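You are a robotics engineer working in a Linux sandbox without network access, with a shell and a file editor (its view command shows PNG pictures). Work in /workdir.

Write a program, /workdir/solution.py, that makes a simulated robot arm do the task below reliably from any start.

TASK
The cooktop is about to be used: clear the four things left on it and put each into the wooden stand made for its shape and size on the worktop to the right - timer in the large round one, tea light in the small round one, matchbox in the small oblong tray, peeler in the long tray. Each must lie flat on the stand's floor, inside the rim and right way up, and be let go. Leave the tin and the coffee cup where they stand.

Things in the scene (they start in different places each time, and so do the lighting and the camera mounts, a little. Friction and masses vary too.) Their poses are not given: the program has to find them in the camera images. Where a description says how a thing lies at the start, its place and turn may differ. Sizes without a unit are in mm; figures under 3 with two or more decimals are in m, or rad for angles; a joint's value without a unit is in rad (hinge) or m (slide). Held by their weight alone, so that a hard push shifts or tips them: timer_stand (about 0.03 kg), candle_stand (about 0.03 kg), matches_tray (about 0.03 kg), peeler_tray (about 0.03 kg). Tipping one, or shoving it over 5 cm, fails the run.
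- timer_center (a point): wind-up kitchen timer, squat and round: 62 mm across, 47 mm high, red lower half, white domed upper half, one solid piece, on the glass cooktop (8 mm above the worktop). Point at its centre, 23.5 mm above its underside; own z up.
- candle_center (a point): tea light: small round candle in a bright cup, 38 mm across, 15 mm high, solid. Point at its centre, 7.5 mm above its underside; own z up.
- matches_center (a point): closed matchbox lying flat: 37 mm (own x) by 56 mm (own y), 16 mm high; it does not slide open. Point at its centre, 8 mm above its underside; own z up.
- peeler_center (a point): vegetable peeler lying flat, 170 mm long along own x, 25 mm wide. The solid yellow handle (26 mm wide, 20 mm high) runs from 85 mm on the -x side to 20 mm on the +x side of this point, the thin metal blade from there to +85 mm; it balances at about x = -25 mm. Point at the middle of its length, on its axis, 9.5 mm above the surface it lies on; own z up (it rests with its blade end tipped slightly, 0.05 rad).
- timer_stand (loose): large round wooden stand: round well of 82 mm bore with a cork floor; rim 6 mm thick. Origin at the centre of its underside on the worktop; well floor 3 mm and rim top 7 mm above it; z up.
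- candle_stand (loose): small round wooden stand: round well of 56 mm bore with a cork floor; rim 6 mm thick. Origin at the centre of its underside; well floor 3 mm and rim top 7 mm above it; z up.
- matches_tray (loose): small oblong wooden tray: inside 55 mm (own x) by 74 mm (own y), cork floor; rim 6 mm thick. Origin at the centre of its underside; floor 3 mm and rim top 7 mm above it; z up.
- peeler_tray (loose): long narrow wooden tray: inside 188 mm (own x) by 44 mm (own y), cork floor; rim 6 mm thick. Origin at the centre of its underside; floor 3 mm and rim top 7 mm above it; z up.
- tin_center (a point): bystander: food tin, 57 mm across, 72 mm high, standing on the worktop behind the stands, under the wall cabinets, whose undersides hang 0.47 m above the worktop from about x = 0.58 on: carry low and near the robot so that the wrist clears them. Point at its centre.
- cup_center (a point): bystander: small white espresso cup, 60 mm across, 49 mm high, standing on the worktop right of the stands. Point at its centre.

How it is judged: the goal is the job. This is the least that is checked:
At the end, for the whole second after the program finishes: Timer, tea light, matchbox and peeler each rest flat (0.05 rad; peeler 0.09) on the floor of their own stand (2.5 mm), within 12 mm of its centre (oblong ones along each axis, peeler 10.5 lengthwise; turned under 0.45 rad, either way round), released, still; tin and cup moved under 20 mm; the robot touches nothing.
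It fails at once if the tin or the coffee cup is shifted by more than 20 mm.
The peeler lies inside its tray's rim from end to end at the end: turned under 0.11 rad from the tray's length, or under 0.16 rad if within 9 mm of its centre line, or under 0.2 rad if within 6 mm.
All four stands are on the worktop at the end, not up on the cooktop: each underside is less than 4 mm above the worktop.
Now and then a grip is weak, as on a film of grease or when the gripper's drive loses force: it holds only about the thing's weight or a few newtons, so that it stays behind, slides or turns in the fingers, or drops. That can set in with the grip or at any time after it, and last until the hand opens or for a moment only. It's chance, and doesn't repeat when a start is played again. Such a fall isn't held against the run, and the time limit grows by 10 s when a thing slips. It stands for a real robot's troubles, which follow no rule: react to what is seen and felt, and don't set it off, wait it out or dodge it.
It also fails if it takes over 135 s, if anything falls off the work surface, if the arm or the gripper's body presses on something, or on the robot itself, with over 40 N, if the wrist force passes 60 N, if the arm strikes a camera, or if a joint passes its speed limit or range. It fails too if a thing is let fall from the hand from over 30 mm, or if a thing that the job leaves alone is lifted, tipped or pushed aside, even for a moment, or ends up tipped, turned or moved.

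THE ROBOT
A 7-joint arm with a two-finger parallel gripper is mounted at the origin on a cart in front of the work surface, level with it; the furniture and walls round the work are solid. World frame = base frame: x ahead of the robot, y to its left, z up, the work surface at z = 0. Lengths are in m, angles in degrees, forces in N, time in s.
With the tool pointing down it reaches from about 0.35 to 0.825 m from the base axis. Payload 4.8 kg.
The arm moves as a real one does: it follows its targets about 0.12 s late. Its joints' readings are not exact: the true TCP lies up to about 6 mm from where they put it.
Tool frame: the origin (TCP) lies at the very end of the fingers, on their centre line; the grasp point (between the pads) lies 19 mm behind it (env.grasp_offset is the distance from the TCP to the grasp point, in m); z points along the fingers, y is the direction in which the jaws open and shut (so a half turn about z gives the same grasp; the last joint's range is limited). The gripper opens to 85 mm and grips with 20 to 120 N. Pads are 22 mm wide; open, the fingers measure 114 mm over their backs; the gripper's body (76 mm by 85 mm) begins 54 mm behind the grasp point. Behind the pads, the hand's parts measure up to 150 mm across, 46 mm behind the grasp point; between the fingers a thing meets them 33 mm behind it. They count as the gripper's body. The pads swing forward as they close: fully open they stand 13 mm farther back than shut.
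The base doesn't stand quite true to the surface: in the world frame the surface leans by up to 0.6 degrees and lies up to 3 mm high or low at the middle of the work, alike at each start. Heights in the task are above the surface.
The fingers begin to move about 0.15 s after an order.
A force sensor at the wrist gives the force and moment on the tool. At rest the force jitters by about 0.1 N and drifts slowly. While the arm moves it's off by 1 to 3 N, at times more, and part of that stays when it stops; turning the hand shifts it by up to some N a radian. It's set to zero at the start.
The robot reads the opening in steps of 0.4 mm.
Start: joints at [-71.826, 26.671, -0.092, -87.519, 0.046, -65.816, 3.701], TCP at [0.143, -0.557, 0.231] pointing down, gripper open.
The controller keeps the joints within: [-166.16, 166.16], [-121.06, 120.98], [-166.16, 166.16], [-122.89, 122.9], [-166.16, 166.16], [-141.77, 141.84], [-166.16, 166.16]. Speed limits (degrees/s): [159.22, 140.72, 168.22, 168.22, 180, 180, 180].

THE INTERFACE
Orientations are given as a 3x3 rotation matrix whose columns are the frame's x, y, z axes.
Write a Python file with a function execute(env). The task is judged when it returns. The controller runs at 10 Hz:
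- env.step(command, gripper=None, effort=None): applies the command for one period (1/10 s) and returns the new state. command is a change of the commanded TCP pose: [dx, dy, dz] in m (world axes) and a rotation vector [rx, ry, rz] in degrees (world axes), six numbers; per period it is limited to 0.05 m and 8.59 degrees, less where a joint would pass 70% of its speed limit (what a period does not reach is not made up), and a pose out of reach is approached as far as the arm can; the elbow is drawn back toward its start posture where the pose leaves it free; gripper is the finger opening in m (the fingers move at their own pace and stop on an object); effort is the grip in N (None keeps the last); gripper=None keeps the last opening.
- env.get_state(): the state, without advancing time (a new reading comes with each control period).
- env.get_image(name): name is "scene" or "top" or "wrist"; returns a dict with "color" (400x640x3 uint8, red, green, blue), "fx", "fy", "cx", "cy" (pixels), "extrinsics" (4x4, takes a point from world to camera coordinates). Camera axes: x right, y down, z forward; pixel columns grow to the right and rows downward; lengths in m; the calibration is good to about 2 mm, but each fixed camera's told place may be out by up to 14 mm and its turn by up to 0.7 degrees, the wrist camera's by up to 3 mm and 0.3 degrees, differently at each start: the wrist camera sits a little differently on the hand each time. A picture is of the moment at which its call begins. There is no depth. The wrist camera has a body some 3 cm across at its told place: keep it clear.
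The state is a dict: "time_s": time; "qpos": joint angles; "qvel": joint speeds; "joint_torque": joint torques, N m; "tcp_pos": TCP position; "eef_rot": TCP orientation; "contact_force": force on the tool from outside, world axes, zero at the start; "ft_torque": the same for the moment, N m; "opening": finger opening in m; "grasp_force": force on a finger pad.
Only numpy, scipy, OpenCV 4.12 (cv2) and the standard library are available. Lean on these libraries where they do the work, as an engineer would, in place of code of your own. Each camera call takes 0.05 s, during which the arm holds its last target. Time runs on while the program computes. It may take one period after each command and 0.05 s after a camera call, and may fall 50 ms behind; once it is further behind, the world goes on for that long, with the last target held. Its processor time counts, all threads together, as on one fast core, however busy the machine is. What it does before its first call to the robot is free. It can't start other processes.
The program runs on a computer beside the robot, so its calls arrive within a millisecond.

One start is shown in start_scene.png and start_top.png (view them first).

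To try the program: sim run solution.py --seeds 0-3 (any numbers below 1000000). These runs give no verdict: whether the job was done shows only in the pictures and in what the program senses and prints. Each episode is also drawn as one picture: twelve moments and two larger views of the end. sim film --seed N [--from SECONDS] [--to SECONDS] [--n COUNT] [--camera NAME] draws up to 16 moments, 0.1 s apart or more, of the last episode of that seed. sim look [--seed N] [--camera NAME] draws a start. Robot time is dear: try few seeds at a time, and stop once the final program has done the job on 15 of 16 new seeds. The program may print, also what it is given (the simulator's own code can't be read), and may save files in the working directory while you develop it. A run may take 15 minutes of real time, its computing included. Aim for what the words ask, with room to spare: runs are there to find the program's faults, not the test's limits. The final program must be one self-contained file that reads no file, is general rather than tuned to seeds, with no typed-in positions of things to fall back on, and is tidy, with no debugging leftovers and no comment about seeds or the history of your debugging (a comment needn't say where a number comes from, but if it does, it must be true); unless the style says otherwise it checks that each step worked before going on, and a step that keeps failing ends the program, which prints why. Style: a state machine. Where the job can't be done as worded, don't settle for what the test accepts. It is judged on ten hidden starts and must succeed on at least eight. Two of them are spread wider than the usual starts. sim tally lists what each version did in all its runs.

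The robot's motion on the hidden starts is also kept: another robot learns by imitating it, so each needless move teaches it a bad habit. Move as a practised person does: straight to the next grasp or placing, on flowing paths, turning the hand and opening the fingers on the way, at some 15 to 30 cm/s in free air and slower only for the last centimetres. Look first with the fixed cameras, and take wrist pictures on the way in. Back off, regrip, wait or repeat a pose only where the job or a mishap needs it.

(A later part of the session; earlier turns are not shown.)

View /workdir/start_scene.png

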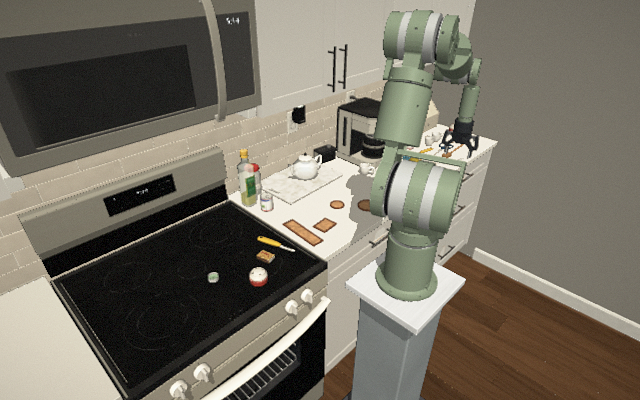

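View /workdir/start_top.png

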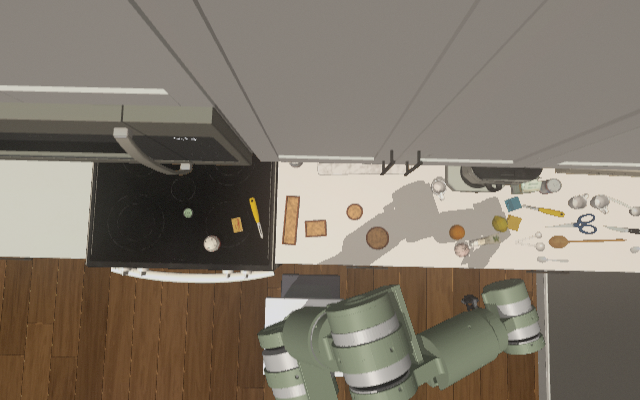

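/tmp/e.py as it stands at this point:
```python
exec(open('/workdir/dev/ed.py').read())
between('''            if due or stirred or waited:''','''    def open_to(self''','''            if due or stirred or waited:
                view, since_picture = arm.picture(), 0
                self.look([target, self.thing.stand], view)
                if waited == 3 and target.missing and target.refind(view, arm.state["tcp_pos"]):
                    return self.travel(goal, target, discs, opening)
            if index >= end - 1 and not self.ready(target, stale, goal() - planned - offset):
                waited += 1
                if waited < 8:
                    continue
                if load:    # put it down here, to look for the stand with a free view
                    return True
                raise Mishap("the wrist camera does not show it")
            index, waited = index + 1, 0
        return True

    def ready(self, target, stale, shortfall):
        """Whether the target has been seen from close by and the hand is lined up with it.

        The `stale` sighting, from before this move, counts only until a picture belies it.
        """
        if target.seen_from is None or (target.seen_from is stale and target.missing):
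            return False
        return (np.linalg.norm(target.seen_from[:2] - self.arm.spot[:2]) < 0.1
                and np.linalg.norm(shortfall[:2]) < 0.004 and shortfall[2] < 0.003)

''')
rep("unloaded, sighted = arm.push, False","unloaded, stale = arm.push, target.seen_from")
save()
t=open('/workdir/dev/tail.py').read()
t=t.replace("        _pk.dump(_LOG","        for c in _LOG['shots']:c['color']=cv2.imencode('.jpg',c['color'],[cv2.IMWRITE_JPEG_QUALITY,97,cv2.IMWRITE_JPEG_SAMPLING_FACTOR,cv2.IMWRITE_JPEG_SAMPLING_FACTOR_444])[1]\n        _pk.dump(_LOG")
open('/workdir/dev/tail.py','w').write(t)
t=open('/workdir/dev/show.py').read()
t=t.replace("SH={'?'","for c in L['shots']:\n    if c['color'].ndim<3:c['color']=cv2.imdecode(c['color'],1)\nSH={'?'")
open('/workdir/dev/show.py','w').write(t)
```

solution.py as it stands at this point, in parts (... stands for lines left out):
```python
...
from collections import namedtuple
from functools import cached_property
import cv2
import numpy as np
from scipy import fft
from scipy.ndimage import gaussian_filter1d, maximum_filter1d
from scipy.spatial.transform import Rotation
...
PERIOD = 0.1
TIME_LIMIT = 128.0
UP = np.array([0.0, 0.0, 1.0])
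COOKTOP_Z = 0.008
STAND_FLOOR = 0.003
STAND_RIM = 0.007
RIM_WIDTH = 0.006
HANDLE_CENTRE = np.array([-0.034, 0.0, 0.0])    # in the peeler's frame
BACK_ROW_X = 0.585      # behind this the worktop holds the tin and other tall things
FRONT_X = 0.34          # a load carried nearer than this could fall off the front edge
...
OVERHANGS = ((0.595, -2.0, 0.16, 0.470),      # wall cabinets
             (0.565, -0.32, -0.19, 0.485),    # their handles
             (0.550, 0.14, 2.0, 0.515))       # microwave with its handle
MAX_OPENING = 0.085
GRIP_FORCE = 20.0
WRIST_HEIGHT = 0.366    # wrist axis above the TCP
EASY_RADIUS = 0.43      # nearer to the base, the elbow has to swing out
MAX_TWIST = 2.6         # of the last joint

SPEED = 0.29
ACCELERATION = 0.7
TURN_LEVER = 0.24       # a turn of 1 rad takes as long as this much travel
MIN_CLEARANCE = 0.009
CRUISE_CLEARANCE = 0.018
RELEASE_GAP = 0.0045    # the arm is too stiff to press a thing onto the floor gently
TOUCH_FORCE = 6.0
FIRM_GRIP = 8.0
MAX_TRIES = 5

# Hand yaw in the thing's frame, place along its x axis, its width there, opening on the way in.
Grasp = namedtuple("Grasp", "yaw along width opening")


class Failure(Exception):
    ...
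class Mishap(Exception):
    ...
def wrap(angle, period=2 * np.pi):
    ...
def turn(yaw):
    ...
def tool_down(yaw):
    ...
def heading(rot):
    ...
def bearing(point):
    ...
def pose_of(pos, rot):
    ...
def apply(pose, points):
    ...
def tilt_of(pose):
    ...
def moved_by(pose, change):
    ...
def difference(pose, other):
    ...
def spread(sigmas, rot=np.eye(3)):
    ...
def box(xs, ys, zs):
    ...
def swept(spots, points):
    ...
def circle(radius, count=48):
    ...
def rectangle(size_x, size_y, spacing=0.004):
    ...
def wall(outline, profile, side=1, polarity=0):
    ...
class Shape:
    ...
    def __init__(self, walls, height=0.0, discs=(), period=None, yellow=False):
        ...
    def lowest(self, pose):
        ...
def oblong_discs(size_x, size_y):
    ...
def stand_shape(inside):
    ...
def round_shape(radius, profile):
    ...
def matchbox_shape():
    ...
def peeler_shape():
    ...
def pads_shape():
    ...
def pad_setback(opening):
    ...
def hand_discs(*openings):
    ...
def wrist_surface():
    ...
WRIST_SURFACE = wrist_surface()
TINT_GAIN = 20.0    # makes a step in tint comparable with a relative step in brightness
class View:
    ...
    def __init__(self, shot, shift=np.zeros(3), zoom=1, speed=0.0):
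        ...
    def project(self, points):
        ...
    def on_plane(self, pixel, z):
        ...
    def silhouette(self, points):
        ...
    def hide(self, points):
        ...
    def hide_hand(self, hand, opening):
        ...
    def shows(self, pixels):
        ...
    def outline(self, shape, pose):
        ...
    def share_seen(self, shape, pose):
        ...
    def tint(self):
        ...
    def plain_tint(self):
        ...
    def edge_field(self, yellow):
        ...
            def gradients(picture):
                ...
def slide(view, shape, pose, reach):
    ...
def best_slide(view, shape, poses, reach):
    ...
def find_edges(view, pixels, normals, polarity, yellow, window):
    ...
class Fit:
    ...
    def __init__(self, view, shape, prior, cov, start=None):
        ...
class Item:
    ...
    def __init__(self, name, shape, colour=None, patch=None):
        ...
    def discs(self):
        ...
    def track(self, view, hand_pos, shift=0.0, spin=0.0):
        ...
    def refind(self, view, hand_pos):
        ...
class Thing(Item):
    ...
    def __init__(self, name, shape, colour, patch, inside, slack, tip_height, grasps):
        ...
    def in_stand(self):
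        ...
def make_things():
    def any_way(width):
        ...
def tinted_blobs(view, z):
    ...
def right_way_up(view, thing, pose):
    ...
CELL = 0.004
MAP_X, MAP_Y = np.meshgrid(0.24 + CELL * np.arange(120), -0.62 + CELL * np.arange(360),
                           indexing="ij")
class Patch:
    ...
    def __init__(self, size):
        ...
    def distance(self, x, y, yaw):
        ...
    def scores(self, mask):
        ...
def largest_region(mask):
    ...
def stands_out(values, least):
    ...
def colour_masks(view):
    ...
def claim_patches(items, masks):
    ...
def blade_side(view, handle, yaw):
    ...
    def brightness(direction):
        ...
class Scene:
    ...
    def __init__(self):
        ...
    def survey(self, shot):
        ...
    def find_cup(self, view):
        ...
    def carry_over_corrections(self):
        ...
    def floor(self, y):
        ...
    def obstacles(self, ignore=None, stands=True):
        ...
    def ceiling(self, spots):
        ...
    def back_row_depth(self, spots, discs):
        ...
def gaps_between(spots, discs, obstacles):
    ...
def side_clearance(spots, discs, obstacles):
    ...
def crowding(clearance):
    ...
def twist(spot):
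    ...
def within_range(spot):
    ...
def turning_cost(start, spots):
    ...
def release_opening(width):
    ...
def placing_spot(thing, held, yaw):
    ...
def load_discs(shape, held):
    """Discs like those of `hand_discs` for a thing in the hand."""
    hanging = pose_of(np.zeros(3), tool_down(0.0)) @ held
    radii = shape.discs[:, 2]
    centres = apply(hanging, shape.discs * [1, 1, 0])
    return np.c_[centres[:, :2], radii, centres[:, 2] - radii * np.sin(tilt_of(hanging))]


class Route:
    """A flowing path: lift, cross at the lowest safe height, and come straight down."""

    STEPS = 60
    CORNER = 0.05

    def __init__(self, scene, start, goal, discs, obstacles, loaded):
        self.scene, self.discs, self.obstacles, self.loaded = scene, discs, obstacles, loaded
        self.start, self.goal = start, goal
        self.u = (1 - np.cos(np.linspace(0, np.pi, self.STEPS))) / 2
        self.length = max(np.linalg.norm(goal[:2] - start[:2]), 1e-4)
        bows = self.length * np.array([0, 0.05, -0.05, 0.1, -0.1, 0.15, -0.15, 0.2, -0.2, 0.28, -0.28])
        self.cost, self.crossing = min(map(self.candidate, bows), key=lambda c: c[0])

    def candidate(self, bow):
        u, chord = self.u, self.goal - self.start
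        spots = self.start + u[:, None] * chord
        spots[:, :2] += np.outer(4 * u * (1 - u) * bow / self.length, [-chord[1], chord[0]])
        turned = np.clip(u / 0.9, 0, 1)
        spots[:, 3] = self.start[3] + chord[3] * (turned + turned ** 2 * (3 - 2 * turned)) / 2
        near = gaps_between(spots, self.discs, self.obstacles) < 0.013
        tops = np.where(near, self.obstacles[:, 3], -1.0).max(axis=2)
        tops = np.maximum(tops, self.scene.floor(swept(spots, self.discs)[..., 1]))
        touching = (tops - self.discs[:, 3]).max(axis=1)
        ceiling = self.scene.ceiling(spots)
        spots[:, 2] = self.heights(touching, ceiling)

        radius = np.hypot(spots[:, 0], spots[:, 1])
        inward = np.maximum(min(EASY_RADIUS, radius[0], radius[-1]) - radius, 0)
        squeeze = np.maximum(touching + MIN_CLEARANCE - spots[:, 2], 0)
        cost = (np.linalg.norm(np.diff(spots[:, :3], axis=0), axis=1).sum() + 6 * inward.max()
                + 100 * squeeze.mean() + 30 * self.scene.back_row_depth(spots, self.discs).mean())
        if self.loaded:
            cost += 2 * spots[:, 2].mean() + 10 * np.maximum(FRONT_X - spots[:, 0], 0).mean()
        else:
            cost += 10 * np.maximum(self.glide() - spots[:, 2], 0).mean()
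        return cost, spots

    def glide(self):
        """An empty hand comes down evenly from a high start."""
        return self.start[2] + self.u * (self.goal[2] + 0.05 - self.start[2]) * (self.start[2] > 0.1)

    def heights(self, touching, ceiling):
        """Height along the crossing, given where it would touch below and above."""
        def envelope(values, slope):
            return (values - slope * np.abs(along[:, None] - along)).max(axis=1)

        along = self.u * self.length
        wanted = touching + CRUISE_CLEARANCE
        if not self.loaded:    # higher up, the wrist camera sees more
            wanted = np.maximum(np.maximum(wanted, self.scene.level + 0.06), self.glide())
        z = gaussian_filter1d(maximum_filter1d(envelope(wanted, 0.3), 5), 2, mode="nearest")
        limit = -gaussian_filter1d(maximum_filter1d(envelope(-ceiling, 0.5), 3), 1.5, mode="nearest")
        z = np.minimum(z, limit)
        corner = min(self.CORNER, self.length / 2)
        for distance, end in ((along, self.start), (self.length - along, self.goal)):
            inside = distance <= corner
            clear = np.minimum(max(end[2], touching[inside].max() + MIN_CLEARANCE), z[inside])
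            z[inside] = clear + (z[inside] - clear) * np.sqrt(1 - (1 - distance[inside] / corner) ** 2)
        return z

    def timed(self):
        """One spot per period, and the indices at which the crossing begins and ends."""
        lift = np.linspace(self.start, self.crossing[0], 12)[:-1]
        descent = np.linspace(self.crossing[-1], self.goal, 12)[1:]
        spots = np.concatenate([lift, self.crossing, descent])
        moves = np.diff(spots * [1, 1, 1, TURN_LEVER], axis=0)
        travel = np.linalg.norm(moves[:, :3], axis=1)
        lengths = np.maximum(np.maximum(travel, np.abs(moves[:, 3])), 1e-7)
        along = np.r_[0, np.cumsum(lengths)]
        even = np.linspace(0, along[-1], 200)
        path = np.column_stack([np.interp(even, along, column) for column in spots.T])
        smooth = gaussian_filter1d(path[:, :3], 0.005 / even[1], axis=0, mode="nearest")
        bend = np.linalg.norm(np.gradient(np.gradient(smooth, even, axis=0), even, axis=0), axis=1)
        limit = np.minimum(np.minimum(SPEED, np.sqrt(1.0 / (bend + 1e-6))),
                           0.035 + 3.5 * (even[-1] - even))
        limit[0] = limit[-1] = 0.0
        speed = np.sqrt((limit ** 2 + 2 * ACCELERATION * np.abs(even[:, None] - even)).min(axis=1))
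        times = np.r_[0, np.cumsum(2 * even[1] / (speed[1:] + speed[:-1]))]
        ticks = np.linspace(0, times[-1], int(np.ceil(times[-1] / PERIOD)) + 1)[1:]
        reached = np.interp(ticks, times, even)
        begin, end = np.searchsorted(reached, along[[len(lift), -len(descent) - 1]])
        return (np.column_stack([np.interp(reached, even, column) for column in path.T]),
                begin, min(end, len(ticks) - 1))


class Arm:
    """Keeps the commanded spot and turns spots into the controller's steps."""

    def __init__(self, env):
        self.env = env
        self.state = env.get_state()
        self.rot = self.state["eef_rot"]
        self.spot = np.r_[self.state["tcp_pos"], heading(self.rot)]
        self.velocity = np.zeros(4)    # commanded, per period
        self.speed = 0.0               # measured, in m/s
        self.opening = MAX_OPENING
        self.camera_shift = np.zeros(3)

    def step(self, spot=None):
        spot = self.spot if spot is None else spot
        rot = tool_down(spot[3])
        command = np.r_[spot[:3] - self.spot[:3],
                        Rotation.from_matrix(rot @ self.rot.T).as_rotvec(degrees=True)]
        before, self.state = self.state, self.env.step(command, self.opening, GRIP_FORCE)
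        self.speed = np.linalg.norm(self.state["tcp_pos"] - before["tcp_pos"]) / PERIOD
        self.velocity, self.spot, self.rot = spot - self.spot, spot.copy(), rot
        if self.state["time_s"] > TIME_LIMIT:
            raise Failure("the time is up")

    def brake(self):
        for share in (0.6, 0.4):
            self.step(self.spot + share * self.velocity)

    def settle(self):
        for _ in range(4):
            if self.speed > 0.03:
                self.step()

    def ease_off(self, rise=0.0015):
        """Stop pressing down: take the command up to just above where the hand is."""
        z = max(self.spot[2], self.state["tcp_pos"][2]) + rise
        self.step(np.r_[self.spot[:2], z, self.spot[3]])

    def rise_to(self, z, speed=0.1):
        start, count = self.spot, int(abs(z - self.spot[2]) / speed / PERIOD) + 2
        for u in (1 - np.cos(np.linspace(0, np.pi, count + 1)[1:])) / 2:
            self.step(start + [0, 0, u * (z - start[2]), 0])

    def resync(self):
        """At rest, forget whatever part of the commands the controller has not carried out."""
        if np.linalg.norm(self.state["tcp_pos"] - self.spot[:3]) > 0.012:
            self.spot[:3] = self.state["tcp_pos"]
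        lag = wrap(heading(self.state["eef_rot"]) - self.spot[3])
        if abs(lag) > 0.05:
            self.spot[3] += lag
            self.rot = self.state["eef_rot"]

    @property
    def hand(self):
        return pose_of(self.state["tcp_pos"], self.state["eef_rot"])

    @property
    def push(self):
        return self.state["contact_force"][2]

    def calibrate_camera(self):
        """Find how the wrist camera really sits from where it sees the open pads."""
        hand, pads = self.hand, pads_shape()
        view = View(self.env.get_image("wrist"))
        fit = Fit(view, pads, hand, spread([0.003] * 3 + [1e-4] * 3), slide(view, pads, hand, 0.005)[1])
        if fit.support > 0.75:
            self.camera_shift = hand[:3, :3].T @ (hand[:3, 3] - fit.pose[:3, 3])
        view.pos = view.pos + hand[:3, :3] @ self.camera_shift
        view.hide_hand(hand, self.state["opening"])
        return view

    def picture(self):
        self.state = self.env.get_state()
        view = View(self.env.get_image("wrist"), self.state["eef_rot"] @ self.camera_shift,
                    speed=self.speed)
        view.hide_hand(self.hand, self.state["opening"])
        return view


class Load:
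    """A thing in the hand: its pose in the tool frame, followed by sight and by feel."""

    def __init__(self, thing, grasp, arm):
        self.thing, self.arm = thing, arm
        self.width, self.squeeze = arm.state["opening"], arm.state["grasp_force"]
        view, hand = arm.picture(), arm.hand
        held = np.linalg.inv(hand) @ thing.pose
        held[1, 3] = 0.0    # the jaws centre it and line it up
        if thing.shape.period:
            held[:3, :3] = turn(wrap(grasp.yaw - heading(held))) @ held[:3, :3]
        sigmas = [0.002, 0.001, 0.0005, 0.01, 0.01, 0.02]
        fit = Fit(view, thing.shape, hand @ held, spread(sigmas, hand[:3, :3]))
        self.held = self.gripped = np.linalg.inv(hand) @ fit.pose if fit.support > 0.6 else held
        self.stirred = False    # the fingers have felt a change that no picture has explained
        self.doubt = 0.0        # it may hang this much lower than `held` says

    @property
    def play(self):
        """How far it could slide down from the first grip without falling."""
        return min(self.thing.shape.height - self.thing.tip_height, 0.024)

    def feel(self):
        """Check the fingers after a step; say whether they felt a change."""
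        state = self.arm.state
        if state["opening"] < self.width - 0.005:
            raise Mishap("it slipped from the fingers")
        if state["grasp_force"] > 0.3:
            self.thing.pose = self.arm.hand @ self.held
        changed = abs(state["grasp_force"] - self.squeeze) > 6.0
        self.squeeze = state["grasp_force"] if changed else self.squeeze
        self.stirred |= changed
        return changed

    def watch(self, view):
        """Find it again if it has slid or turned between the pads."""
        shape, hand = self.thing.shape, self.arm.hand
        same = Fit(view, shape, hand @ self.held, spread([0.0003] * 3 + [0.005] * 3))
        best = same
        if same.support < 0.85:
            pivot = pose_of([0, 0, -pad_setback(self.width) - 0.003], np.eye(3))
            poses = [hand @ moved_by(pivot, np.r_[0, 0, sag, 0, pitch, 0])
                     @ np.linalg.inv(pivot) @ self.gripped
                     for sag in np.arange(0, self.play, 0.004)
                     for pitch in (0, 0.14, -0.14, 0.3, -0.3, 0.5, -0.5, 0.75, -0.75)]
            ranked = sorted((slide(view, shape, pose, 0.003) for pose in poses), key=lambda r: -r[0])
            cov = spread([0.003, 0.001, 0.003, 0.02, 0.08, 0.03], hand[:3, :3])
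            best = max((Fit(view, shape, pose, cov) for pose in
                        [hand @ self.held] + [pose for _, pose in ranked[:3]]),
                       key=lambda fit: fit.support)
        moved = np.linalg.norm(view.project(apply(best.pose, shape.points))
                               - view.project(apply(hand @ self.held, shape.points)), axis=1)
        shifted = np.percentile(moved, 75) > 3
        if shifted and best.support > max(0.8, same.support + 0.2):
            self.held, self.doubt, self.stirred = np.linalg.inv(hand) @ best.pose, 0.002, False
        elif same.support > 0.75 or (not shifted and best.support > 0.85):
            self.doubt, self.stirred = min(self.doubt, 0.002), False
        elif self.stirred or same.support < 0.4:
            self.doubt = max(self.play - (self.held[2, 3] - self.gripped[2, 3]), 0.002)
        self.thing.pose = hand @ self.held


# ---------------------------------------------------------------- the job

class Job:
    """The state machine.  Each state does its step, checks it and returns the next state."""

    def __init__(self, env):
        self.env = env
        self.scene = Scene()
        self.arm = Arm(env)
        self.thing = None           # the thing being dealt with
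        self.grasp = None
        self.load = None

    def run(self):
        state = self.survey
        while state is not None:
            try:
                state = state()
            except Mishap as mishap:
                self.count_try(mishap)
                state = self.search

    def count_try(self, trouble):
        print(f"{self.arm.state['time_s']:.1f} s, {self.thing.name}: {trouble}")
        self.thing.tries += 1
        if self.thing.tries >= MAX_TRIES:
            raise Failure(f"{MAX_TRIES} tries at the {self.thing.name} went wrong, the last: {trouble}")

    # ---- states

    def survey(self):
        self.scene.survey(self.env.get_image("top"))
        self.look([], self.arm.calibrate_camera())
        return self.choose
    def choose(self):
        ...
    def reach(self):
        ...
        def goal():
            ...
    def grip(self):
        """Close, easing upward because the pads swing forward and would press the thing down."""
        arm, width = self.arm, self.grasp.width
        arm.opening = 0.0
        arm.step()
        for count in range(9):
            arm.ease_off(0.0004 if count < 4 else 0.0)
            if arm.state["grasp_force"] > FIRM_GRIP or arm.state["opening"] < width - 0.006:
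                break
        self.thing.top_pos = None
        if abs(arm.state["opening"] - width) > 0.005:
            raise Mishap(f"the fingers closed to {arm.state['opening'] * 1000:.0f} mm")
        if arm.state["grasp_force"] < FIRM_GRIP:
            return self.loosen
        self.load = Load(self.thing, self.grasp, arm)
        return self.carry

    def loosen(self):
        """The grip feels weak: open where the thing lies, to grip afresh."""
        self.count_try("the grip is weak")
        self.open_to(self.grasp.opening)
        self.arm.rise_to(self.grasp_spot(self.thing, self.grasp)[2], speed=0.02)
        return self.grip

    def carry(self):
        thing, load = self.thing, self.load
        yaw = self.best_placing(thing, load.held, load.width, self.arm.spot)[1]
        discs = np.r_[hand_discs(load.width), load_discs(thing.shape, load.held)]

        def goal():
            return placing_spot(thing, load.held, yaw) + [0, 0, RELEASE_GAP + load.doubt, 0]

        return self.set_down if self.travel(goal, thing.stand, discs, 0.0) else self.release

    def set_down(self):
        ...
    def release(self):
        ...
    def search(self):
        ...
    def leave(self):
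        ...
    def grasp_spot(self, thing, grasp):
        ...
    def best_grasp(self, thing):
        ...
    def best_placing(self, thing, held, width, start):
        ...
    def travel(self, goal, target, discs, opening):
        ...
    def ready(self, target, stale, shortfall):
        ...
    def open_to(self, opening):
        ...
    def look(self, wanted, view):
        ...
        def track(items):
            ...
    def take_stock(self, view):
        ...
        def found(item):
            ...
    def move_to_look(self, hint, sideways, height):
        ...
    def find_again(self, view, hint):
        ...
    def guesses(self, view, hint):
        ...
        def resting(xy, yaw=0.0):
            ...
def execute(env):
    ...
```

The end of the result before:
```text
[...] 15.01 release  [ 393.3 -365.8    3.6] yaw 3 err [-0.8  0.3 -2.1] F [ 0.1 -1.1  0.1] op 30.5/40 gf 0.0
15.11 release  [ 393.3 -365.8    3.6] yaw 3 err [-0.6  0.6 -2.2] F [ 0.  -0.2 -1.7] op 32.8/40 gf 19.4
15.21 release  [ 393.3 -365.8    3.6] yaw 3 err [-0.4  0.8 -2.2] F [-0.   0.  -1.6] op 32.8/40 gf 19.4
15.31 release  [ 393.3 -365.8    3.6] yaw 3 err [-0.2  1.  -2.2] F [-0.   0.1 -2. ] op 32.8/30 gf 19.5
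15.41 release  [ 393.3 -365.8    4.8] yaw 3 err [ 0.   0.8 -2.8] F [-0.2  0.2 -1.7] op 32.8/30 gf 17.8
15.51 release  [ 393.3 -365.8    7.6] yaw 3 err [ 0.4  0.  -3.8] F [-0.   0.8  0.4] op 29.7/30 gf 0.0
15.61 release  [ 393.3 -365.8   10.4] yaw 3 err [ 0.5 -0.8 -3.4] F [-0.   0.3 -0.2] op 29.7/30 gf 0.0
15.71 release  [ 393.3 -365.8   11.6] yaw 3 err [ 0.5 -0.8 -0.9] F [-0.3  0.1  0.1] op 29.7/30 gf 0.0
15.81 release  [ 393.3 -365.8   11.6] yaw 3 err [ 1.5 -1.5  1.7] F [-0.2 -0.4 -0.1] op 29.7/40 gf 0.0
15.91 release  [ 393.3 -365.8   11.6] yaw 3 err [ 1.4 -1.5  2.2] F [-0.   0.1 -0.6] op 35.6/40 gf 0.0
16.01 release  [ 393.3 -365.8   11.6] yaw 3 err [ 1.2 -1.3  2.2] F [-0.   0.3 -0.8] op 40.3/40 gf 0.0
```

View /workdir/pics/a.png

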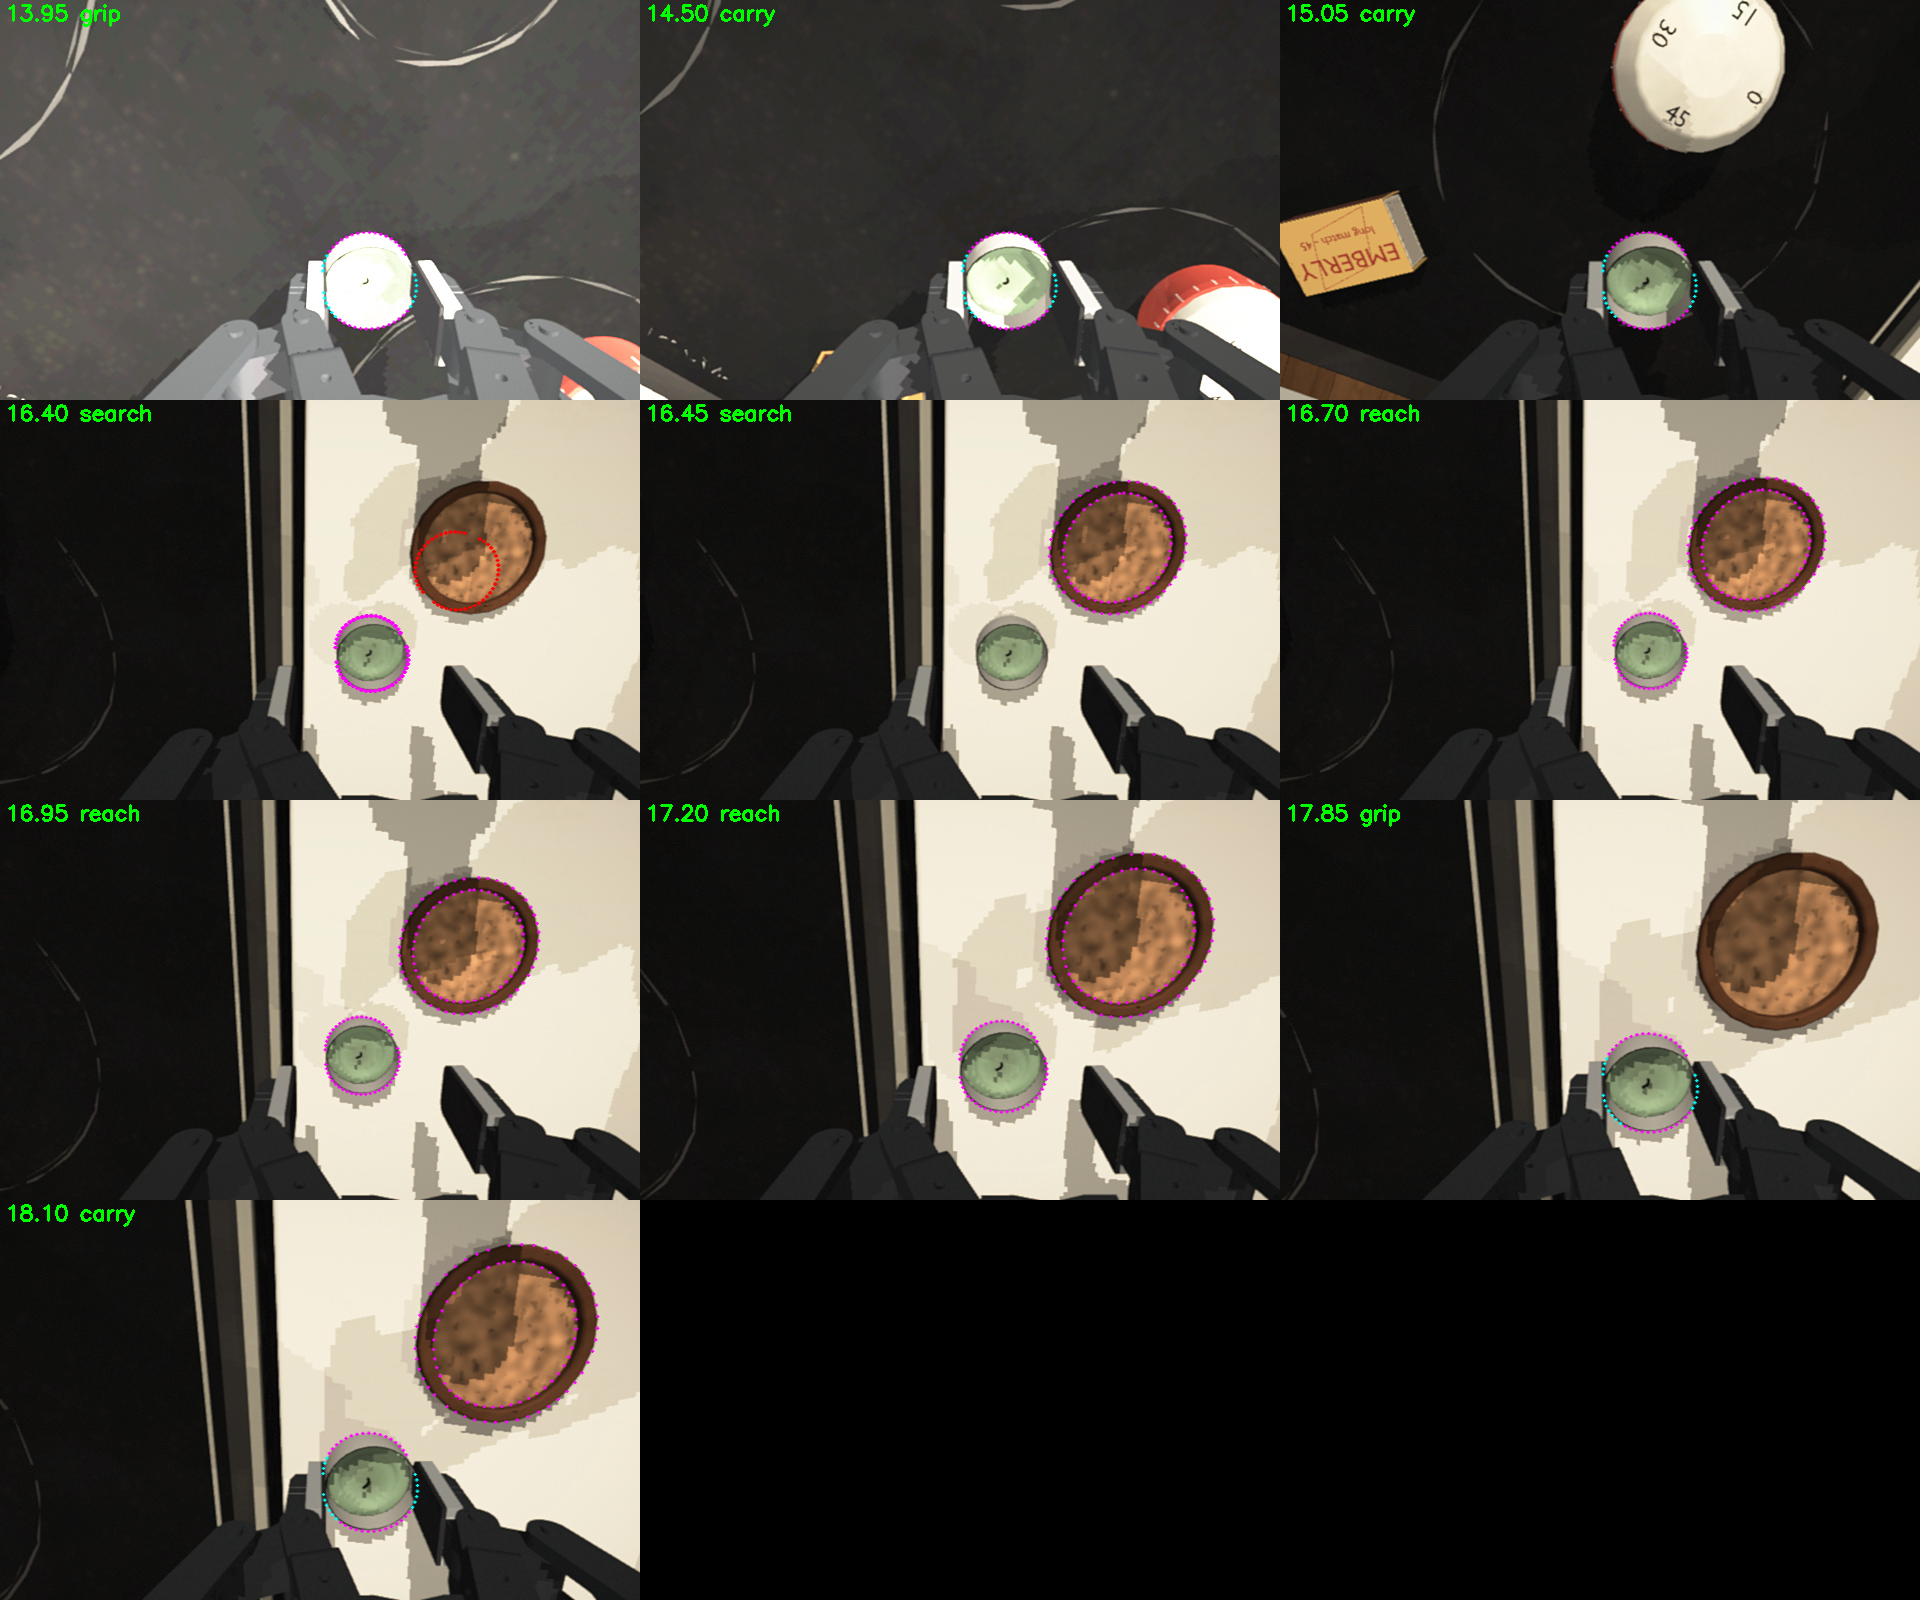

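```bash
cd /workdir && cat > /tmp/e.py <<'EOF'
exec(open('/workdir/dev/ed.py').read())
rep("RELEASE_GAP = 0.0045 ","RELEASE_GAP = 0.0055 ")
rep("            return self.loosen\n",'            raise Mishap("the grip is weak")\n')
between("    def loosen(self)","    def carry(self)","")
between("                self.count_try(mishap)","    # ---- states",'''                self.count_try(mishap)
                state = self.search

    def count_try(self, trouble):
        thing = self.thing
        print(f"{self.arm.state['time_s']:.1f} s, {thing.name}: {trouble}")
        thing.tries += 1
        if thing.tries >= MAX_TRIES:
            raise Failure(f"{MAX_TRIES} tries at the {thing.name} went wrong, the last: {trouble}")

''')
rep("MAX_TRIES = 5","MAX_TRIES = 6")
save()
t=open('/workdir/dev/tail.py').read().replace(' loosen','');open('/workdir/dev/tail.py','w').write(t)
EOF
python3 /tmp/e.py; awk 'length>100{print FILENAME":"NR": "$0}' solution.py; python3 -m pyflakes solution.py; python3 - <<'EOF'
import re,ast
s=open('/workdir/solution.py').read()
names=set(re.findall(r'^\s*def (\w+)|^([A-Z_]+) =|self\.(\w+)',s,re.M))
for t in names:
    n=''.join(t)
    if len(re.findall(r'\b'+n+r'\b',s))<2:print('once',n)
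for f in ast.walk(ast.parse(s)):
    if isinstance(f,ast.FunctionDef):
        used={n.id for n in ast.walk(f) if isinstance(n,ast.Name) and isinstance(n.ctx,ast.Load)}
        for a in [x.arg for x in f.args.args]+[n.id for n in ast.walk(f) if isinstance(n,ast.Name) and isinstance(n.ctx,ast.Store)]:
            if a not in used and a not in('_','self'):print(f.name,a)
EOF
sed -n '1040,1330p' solution.py
```

```text
solution.py:143:         for t in np.linspace(0.003 - length / 2, length / 2 - 0.003, min(int(length / spacing), 26)):
solution.py:351:         """Above zero for yellow and green, below for red, zero for cork and greys, even in shade."""
solution.py:486:         return np.c_[tops[:, :2], local[:, 2], tops[:, 2] + local[:, 2] * np.sin(tilt_of(self.pose))]
solution.py:560:         Thing("tea light", round_shape(0.019, [(0, 0), (0.0003, 0.0144)]), "green", (0.034,), (0.056,),
solution.py:607:         kernels = inside / inside.sum((1, 2), keepdims=True) - ring / ring.sum((1, 2), keepdims=True)
solution.py:752:             limit = np.minimum(limit, np.where(below, underside - WRIST_SURFACE[:, 2], 1).min(axis=1))
solution.py:833:         bows = self.length * np.array([0, 0.05, -0.05, 0.1, -0.1, 0.15, -0.15, 0.2, -0.2, 0.28, -0.28])
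solution.py:862:         return self.start[2] + self.u * (self.goal[2] + 0.05 - self.start[2]) * (self.start[2] > 0.1)
solution.py:874:         limit = -gaussian_filter1d(maximum_filter1d(envelope(-ceiling, 0.5), 3), 1.5, mode="nearest")
solution.py:880:             z[inside] = clear + (z[inside] - clear) * np.sqrt(1 - (1 - distance[inside] / corner) ** 2)
solution.py:972:         fit = Fit(view, pads, hand, spread([0.003] * 3 + [1e-4] * 3), slide(view, pads, hand, 0.005)[1])
solution.py:1032:             ranked = sorted((slide(view, shape, pose, 0.003) for pose in poses), key=lambda r: -r[0])
solution.py:1240:                  + crowding(side_clearance(spots, discs, self.scene.obstacles(thing, stands=False))))
solution.py:1263:                 spot[2] = min(spot[2], max(scene.ceiling(spot[None])[0], goal()[2], spots[index, 2]))
solution.py:1328:                 if item in wanted or item.seen_from is None or np.trace(item.cov[:2, :2]) > 0.003 ** 2:
once execute
        if shifted and best.support > max(0.8, same.support + 0.2):
            self.held, self.doubt, self.stirred = np.linalg.inv(hand) @ best.pose, 0.002, False
        elif same.support > 0.75 or (not shifted and best.support > 0.85):
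            self.doubt, self.stirred = min(self.doubt, 0.002), False
        elif self.stirred or same.support < 0.4:
            self.doubt = max(self.play - (self.held[2, 3] - self.gripped[2, 3]), 0.002)
        self.thing.pose = hand @ self.held


# ---------------------------------------------------------------- the job

class Job:
    """The state machine.  Each state does its step, checks it and returns the next state."""

    def __init__(self, env):
        self.env = env
        self.scene = Scene()
        self.arm = Arm(env)
        self.thing = None           # the thing being dealt with
        self.grasp = None
        self.load = None

    def run(self):
        state = self.survey
        while state is not None:
            try:
                state = state()
            except Mishap as mishap:
                self.count_try(mishap)
                state = self.search

    def count_try(self, trouble):
        thing = self.thing
        print(f"{self.arm.state['time_s']:.1f} s, {thing.name}: {trouble}")
        thing.tries += 1
        if thing.tries >= MAX_TRIES:
            raise Failure(f"{MAX_TRIES} tries at the {thing.name} went wrong, the last: {trouble}")

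    # ---- states

    def survey(self):
        self.scene.survey(self.env.get_image("top"))
        self.look([], self.arm.calibrate_camera())
        return self.choose

    def choose(self):
        """Pick the next thing and its grasp; the tall timer goes last if it can."""
        left = [thing for thing in self.scene.things if not thing.done]
        if not left:
            return self.leave
        options = []
        for thing in left:
            cost, grasp = self.best_grasp(thing)
            cost += 10 * np.linalg.norm(thing.pose[:2, 3] - self.arm.spot[:2])
            options.append((cost + 6.0 * (thing.shape.height > 0.03), thing, grasp))
        _, self.thing, self.grasp = min(options, key=lambda option: option[0])
        return self.reach

    def reach(self):
        opening = self.grasp.opening
        yaw = within_range(self.grasp_spot(self.thing, self.grasp))[3]

        def goal():
            spot = self.grasp_spot(self.thing, self.grasp)
            return np.r_[spot[:3], yaw + wrap(spot[3] - yaw)]

        if not self.travel(goal, self.thing, hand_discs(opening, self.arm.opening), opening):
            raise Mishap("the fingers met something on the way down")
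        return self.grip

    def grip(self):
        """Close, easing upward because the pads swing forward and would press the thing down."""
        arm, width = self.arm, self.grasp.width
        arm.opening = 0.0
        arm.step()
        for count in range(9):
            arm.ease_off(0.0004 if count < 4 else 0.0)
            if arm.state["grasp_force"] > FIRM_GRIP or arm.state["opening"] < width - 0.006:
                break
        self.thing.top_pos = None
        if abs(arm.state["opening"] - width) > 0.005:
            raise Mishap(f"the fingers closed to {arm.state['opening'] * 1000:.0f} mm")
        if arm.state["grasp_force"] < FIRM_GRIP:
            raise Mishap("the grip is weak")
        self.load = Load(self.thing, self.grasp, arm)
        return self.carry

    def carry(self):
        thing, load = self.thing, self.load
        yaw = self.best_placing(thing, load.held, load.width, self.arm.spot)[1]
        discs = np.r_[hand_discs(load.width), load_discs(thing.shape, load.held)]

        def goal():
            return placing_spot(thing, load.held, yaw) + [0, 0, RELEASE_GAP + load.doubt, 0]

        return self.set_down if self.travel(goal, thing.stand, discs, 0.0) else self.release

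    def set_down(self):
        """Let the lagging arm arrive.  A thing that has slid or tipped is felt down further."""
        arm, load, unloaded = self.arm, self.load, self.arm.push
        underside = np.linalg.inv(load.held)[:3, 3] * [1, 1, 0]
        level = (self.thing.stand.pose[2, 3] + STAND_FLOOR + RELEASE_GAP
                 + apply(load.held, underside)[2])
        creep = 0.0004 if load.doubt > 0.002 else 0.0015
        while arm.spot[2] > level + 0.006 and arm.push - unloaded < TOUCH_FORCE:
            arm.step(arm.spot - [0, 0, creep, 0])
            load.feel()
        for _ in range(4):
            lag = np.linalg.norm(arm.state["tcp_pos"] - arm.spot[:3])
            if lag < 0.0035 or arm.push - unloaded >= TOUCH_FORCE:
                break
            arm.step()
        if arm.push - unloaded >= TOUCH_FORCE:
            arm.ease_off()
        return self.release

    def release(self):
        arm, thing = self.arm, self.thing
        held, opening, self.load = self.load.held, release_opening(self.load.width), None
        self.open_to(opening)
        arm.resync()
        let_go = arm.hand @ held
        thing.pose = pose_of(np.r_[let_go[:2, 3], thing.stand.pose[2, 3] + STAND_FLOOR],
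                             turn(heading(let_go)))
        thing.seen_from = arm.state["tcp_pos"]
        thing.cov = spread([0.0018, 0.0018, 0.0015, 0.03, 0.03, 0.025])
        view = arm.picture()
        if not thing.refind(view, thing.seen_from):
            raise Mishap("it is not where it was let go")
        view.hide(apply(thing.pose, thing.shape.points))
        if not thing.stand.refind(view, thing.seen_from):
            raise Mishap("its stand is not around it")
        thing.done = thing.in_stand()
        if not thing.done:
            raise Mishap("it does not lie inside its stand's rim")
        return self.choose

    def search(self):
        """After a mishap: open the hand, find the thing again and see where it lies."""
        arm, thing = self.arm, self.thing
        self.load = thing.top_pos = None
        arm.opening = max(arm.opening, self.grasp.opening)
        arm.brake()
        hint = thing.pose[:3, 3].copy()
        found = False
        for sideways, height in ((None, 0.04), (0.0, 0.10), (-0.10, 0.12), (0.10, 0.12)):
            self.move_to_look(hint, sideways, height)
            arm.settle()
            found = self.find_again(arm.picture(), hint) or found
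            if found:
                self.take_stock(arm.picture())
                if not thing.stand.missing:
                    return self.choose
        raise Failure(f"the {thing.stand.name} is not to be found" if found else
                      f"the {thing.name} is not to be found lying right way up")

    def leave(self):
        ceiling = self.scene.ceiling(self.arm.spot[None])[0]
        self.arm.rise_to(max(min(self.scene.level + 0.075, ceiling), self.arm.spot[2]))
        print(f"{self.arm.state['time_s']:.1f} s: all four things are in their stands")

    # ---- planning

    def grasp_spot(self, thing, grasp):
        pos = apply(thing.pose, np.array([grasp.along, 0.0, thing.tip_height]))
        spot = np.r_[pos, grasp.yaw + (heading(thing.pose) if thing.shape.period else 0.0)]
        if thing.tries:    # where it fell, a rim or the cooktop's edge may lie under the fingers
            fingers = hand_discs(grasp.opening, grasp.width)
            fingers = fingers[fingers[:, 3] < 0.02]
            rims = np.concatenate([stand.discs() for stand in self.scene.stands])
            under = (gaps_between(spot[None], fingers, rims) < 0.003).any(axis=(0, 1))
            floor = self.scene.floor(swept(spot[None], fingers)[..., 1]).max()
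            spot[2] = max(spot[2], floor + 0.001, *(rims[under, 3] + 0.002))
        spot[2] -= pad_setback(grasp.width)
        return spot

    def best_grasp(self, thing):
        obstacles = self.scene.obstacles(thing, stands=False)
        options = []
        for relative_yaw, along, width, extra in thing.grasps:
            for gap, tightness in ((0.011, 0.0), (0.007, 0.5)):
                grasp = Grasp(relative_yaw, along, width, min(width + 2 * gap, MAX_OPENING))
                spot = within_range(self.grasp_spot(thing, grasp))
                discs = hand_discs(grasp.opening, width)
                crowded = crowding(side_clearance(spot[None], discs, obstacles)[0])
                cost = extra + tightness + crowded + turning_cost(self.arm.spot, spot)
                options.append((cost, grasp, spot))
                if not crowded:
                    break
        ranked = []
        for cost, grasp, spot in sorted(options, key=lambda option: option[0])[:4]:
            held = np.linalg.inv(pose_of(spot[:3], tool_down(spot[3]))) @ thing.pose
            ranked.append((cost + self.best_placing(thing, held, grasp.width, spot)[0], grasp))
        return min(ranked, key=lambda option: option[0])

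    def best_placing(self, thing, held, width, start):
        turns = (0, np.pi) if thing.shape.period else np.radians(np.arange(-90, 90, 10))
        spots = within_range(np.array([placing_spot(thing, held, start[3] + a) for a in turns]))
        discs = hand_discs(release_opening(width))
        costs = (turning_cost(start, spots) + 30 * self.scene.back_row_depth(spots, discs)
                 + crowding(side_clearance(spots, discs, self.scene.obstacles(thing, stands=False))))
        return costs.min(), spots[np.argmin(costs), 3]

    # ---- moving and watching

    def travel(self, goal, target, discs, opening):
        """Follow a route to `goal()`, which shifts as wrist pictures of `target` come in.

        Returns False if the hand is stopped by a touch on the way down.
        """
        arm, load, scene = self.arm, self.load, self.scene
        planned = goal()
        obstacles = scene.obstacles(ignore=load and load.thing)
        spots, begin, end = Route(scene, arm.spot, planned, discs, obstacles, bool(load)).timed()
        offset, limit = np.zeros(4), np.array([0.008, 0.008, 0.008, 0.04])
        index = since_picture = waited = 0
        unloaded, stale = arm.push, target.seen_from
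        while index < len(spots):
            if index >= begin:
                arm.opening = opening
                offset += np.clip(0.7 * (goal() - planned - offset), -limit, limit)
            spot = spots[index] + offset
            if offset[2] > 0.004:
                spot[2] = min(spot[2], max(scene.ceiling(spot[None])[0], goal()[2], spots[index, 2]))
            arm.step(spot)
            if index < end:
                unloaded = arm.push
            elif arm.push - unloaded > TOUCH_FORCE:
                arm.ease_off()
                return False
            stirred = bool(load) and load.feel() and index >= begin
            near = np.linalg.norm(spots[index, :2] - planned[:2]) < 0.09
            since_picture += 1
            early = index <= end or spots[index, 2] > planned[2] + 0.008
            due = index >= begin and early and since_picture >= (2 if near else 5)
            if due or stirred or waited:
                view, since_picture = arm.picture(), 0
                self.look([target, self.thing.stand], view)
                if waited == 3 and target.missing and target.refind(view, arm.state["tcp_pos"]):
                    return self.travel(goal, target, discs, opening)
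            if index >= end - 1 and not self.ready(target, stale, goal() - planned - offset):
                waited += 1
                if waited < 8:
                    continue
                if load:    # put it down here, to look for the stand with a free view
                    return True
                raise Mishap("the wrist camera does not show it")
            index, waited = index + 1, 0
        return True

    def ready(self, target, stale, shortfall):
        """Whether the target has been seen from close by and the hand is lined up with it.

        The `stale` sighting, from before this move, counts only until a picture belies it.
        """
        if target.seen_from is None or (target.seen_from is stale and target.missing):
            return False
        return (np.linalg.norm(target.seen_from[:2] - self.arm.spot[:2]) < 0.1
                and np.linalg.norm(shortfall[:2]) < 0.004 and shortfall[2] < 0.003)

    def open_to(self, opening):
        """Open the fingers.  If their backs jam inside a rim, ease them in and rise out of it."""
        arm, unloaded, shut = self.arm, self.arm.push, self.arm.state["opening"]
        arm.opening = opening
        for count in range(14):
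            before = arm.state["opening"]
            if arm.push - unloaded > TOUCH_FORCE:
                arm.ease_off()
            else:
                arm.step()
            reached = arm.state["opening"]
            if reached > opening - 0.003:
                return
            if count >= 3 and reached - before < 0.001 and arm.state["grasp_force"] > FIRM_GRIP:
                arm.opening = max(reached - 0.003, (shut + reached) / 2)
                arm.step()
                arm.rise_to(arm.spot[2] + 0.008, speed=0.03)
                arm.opening = opening
                arm.step()
                arm.step()
        raise Failure("the fingers do not open")

    def look(self, wanted, view):
        """Update from a wrist picture the load, the wanted items and whatever is still unsure."""
        scene, hand_pos = self.scene, self.arm.state["tcp_pos"]

        def track(items):
            for item in items:
                if item in wanted or item.seen_from is None or np.trace(item.cov[:2, :2]) > 0.003 ** 2:
                    item.track(view, hand_pos)
```

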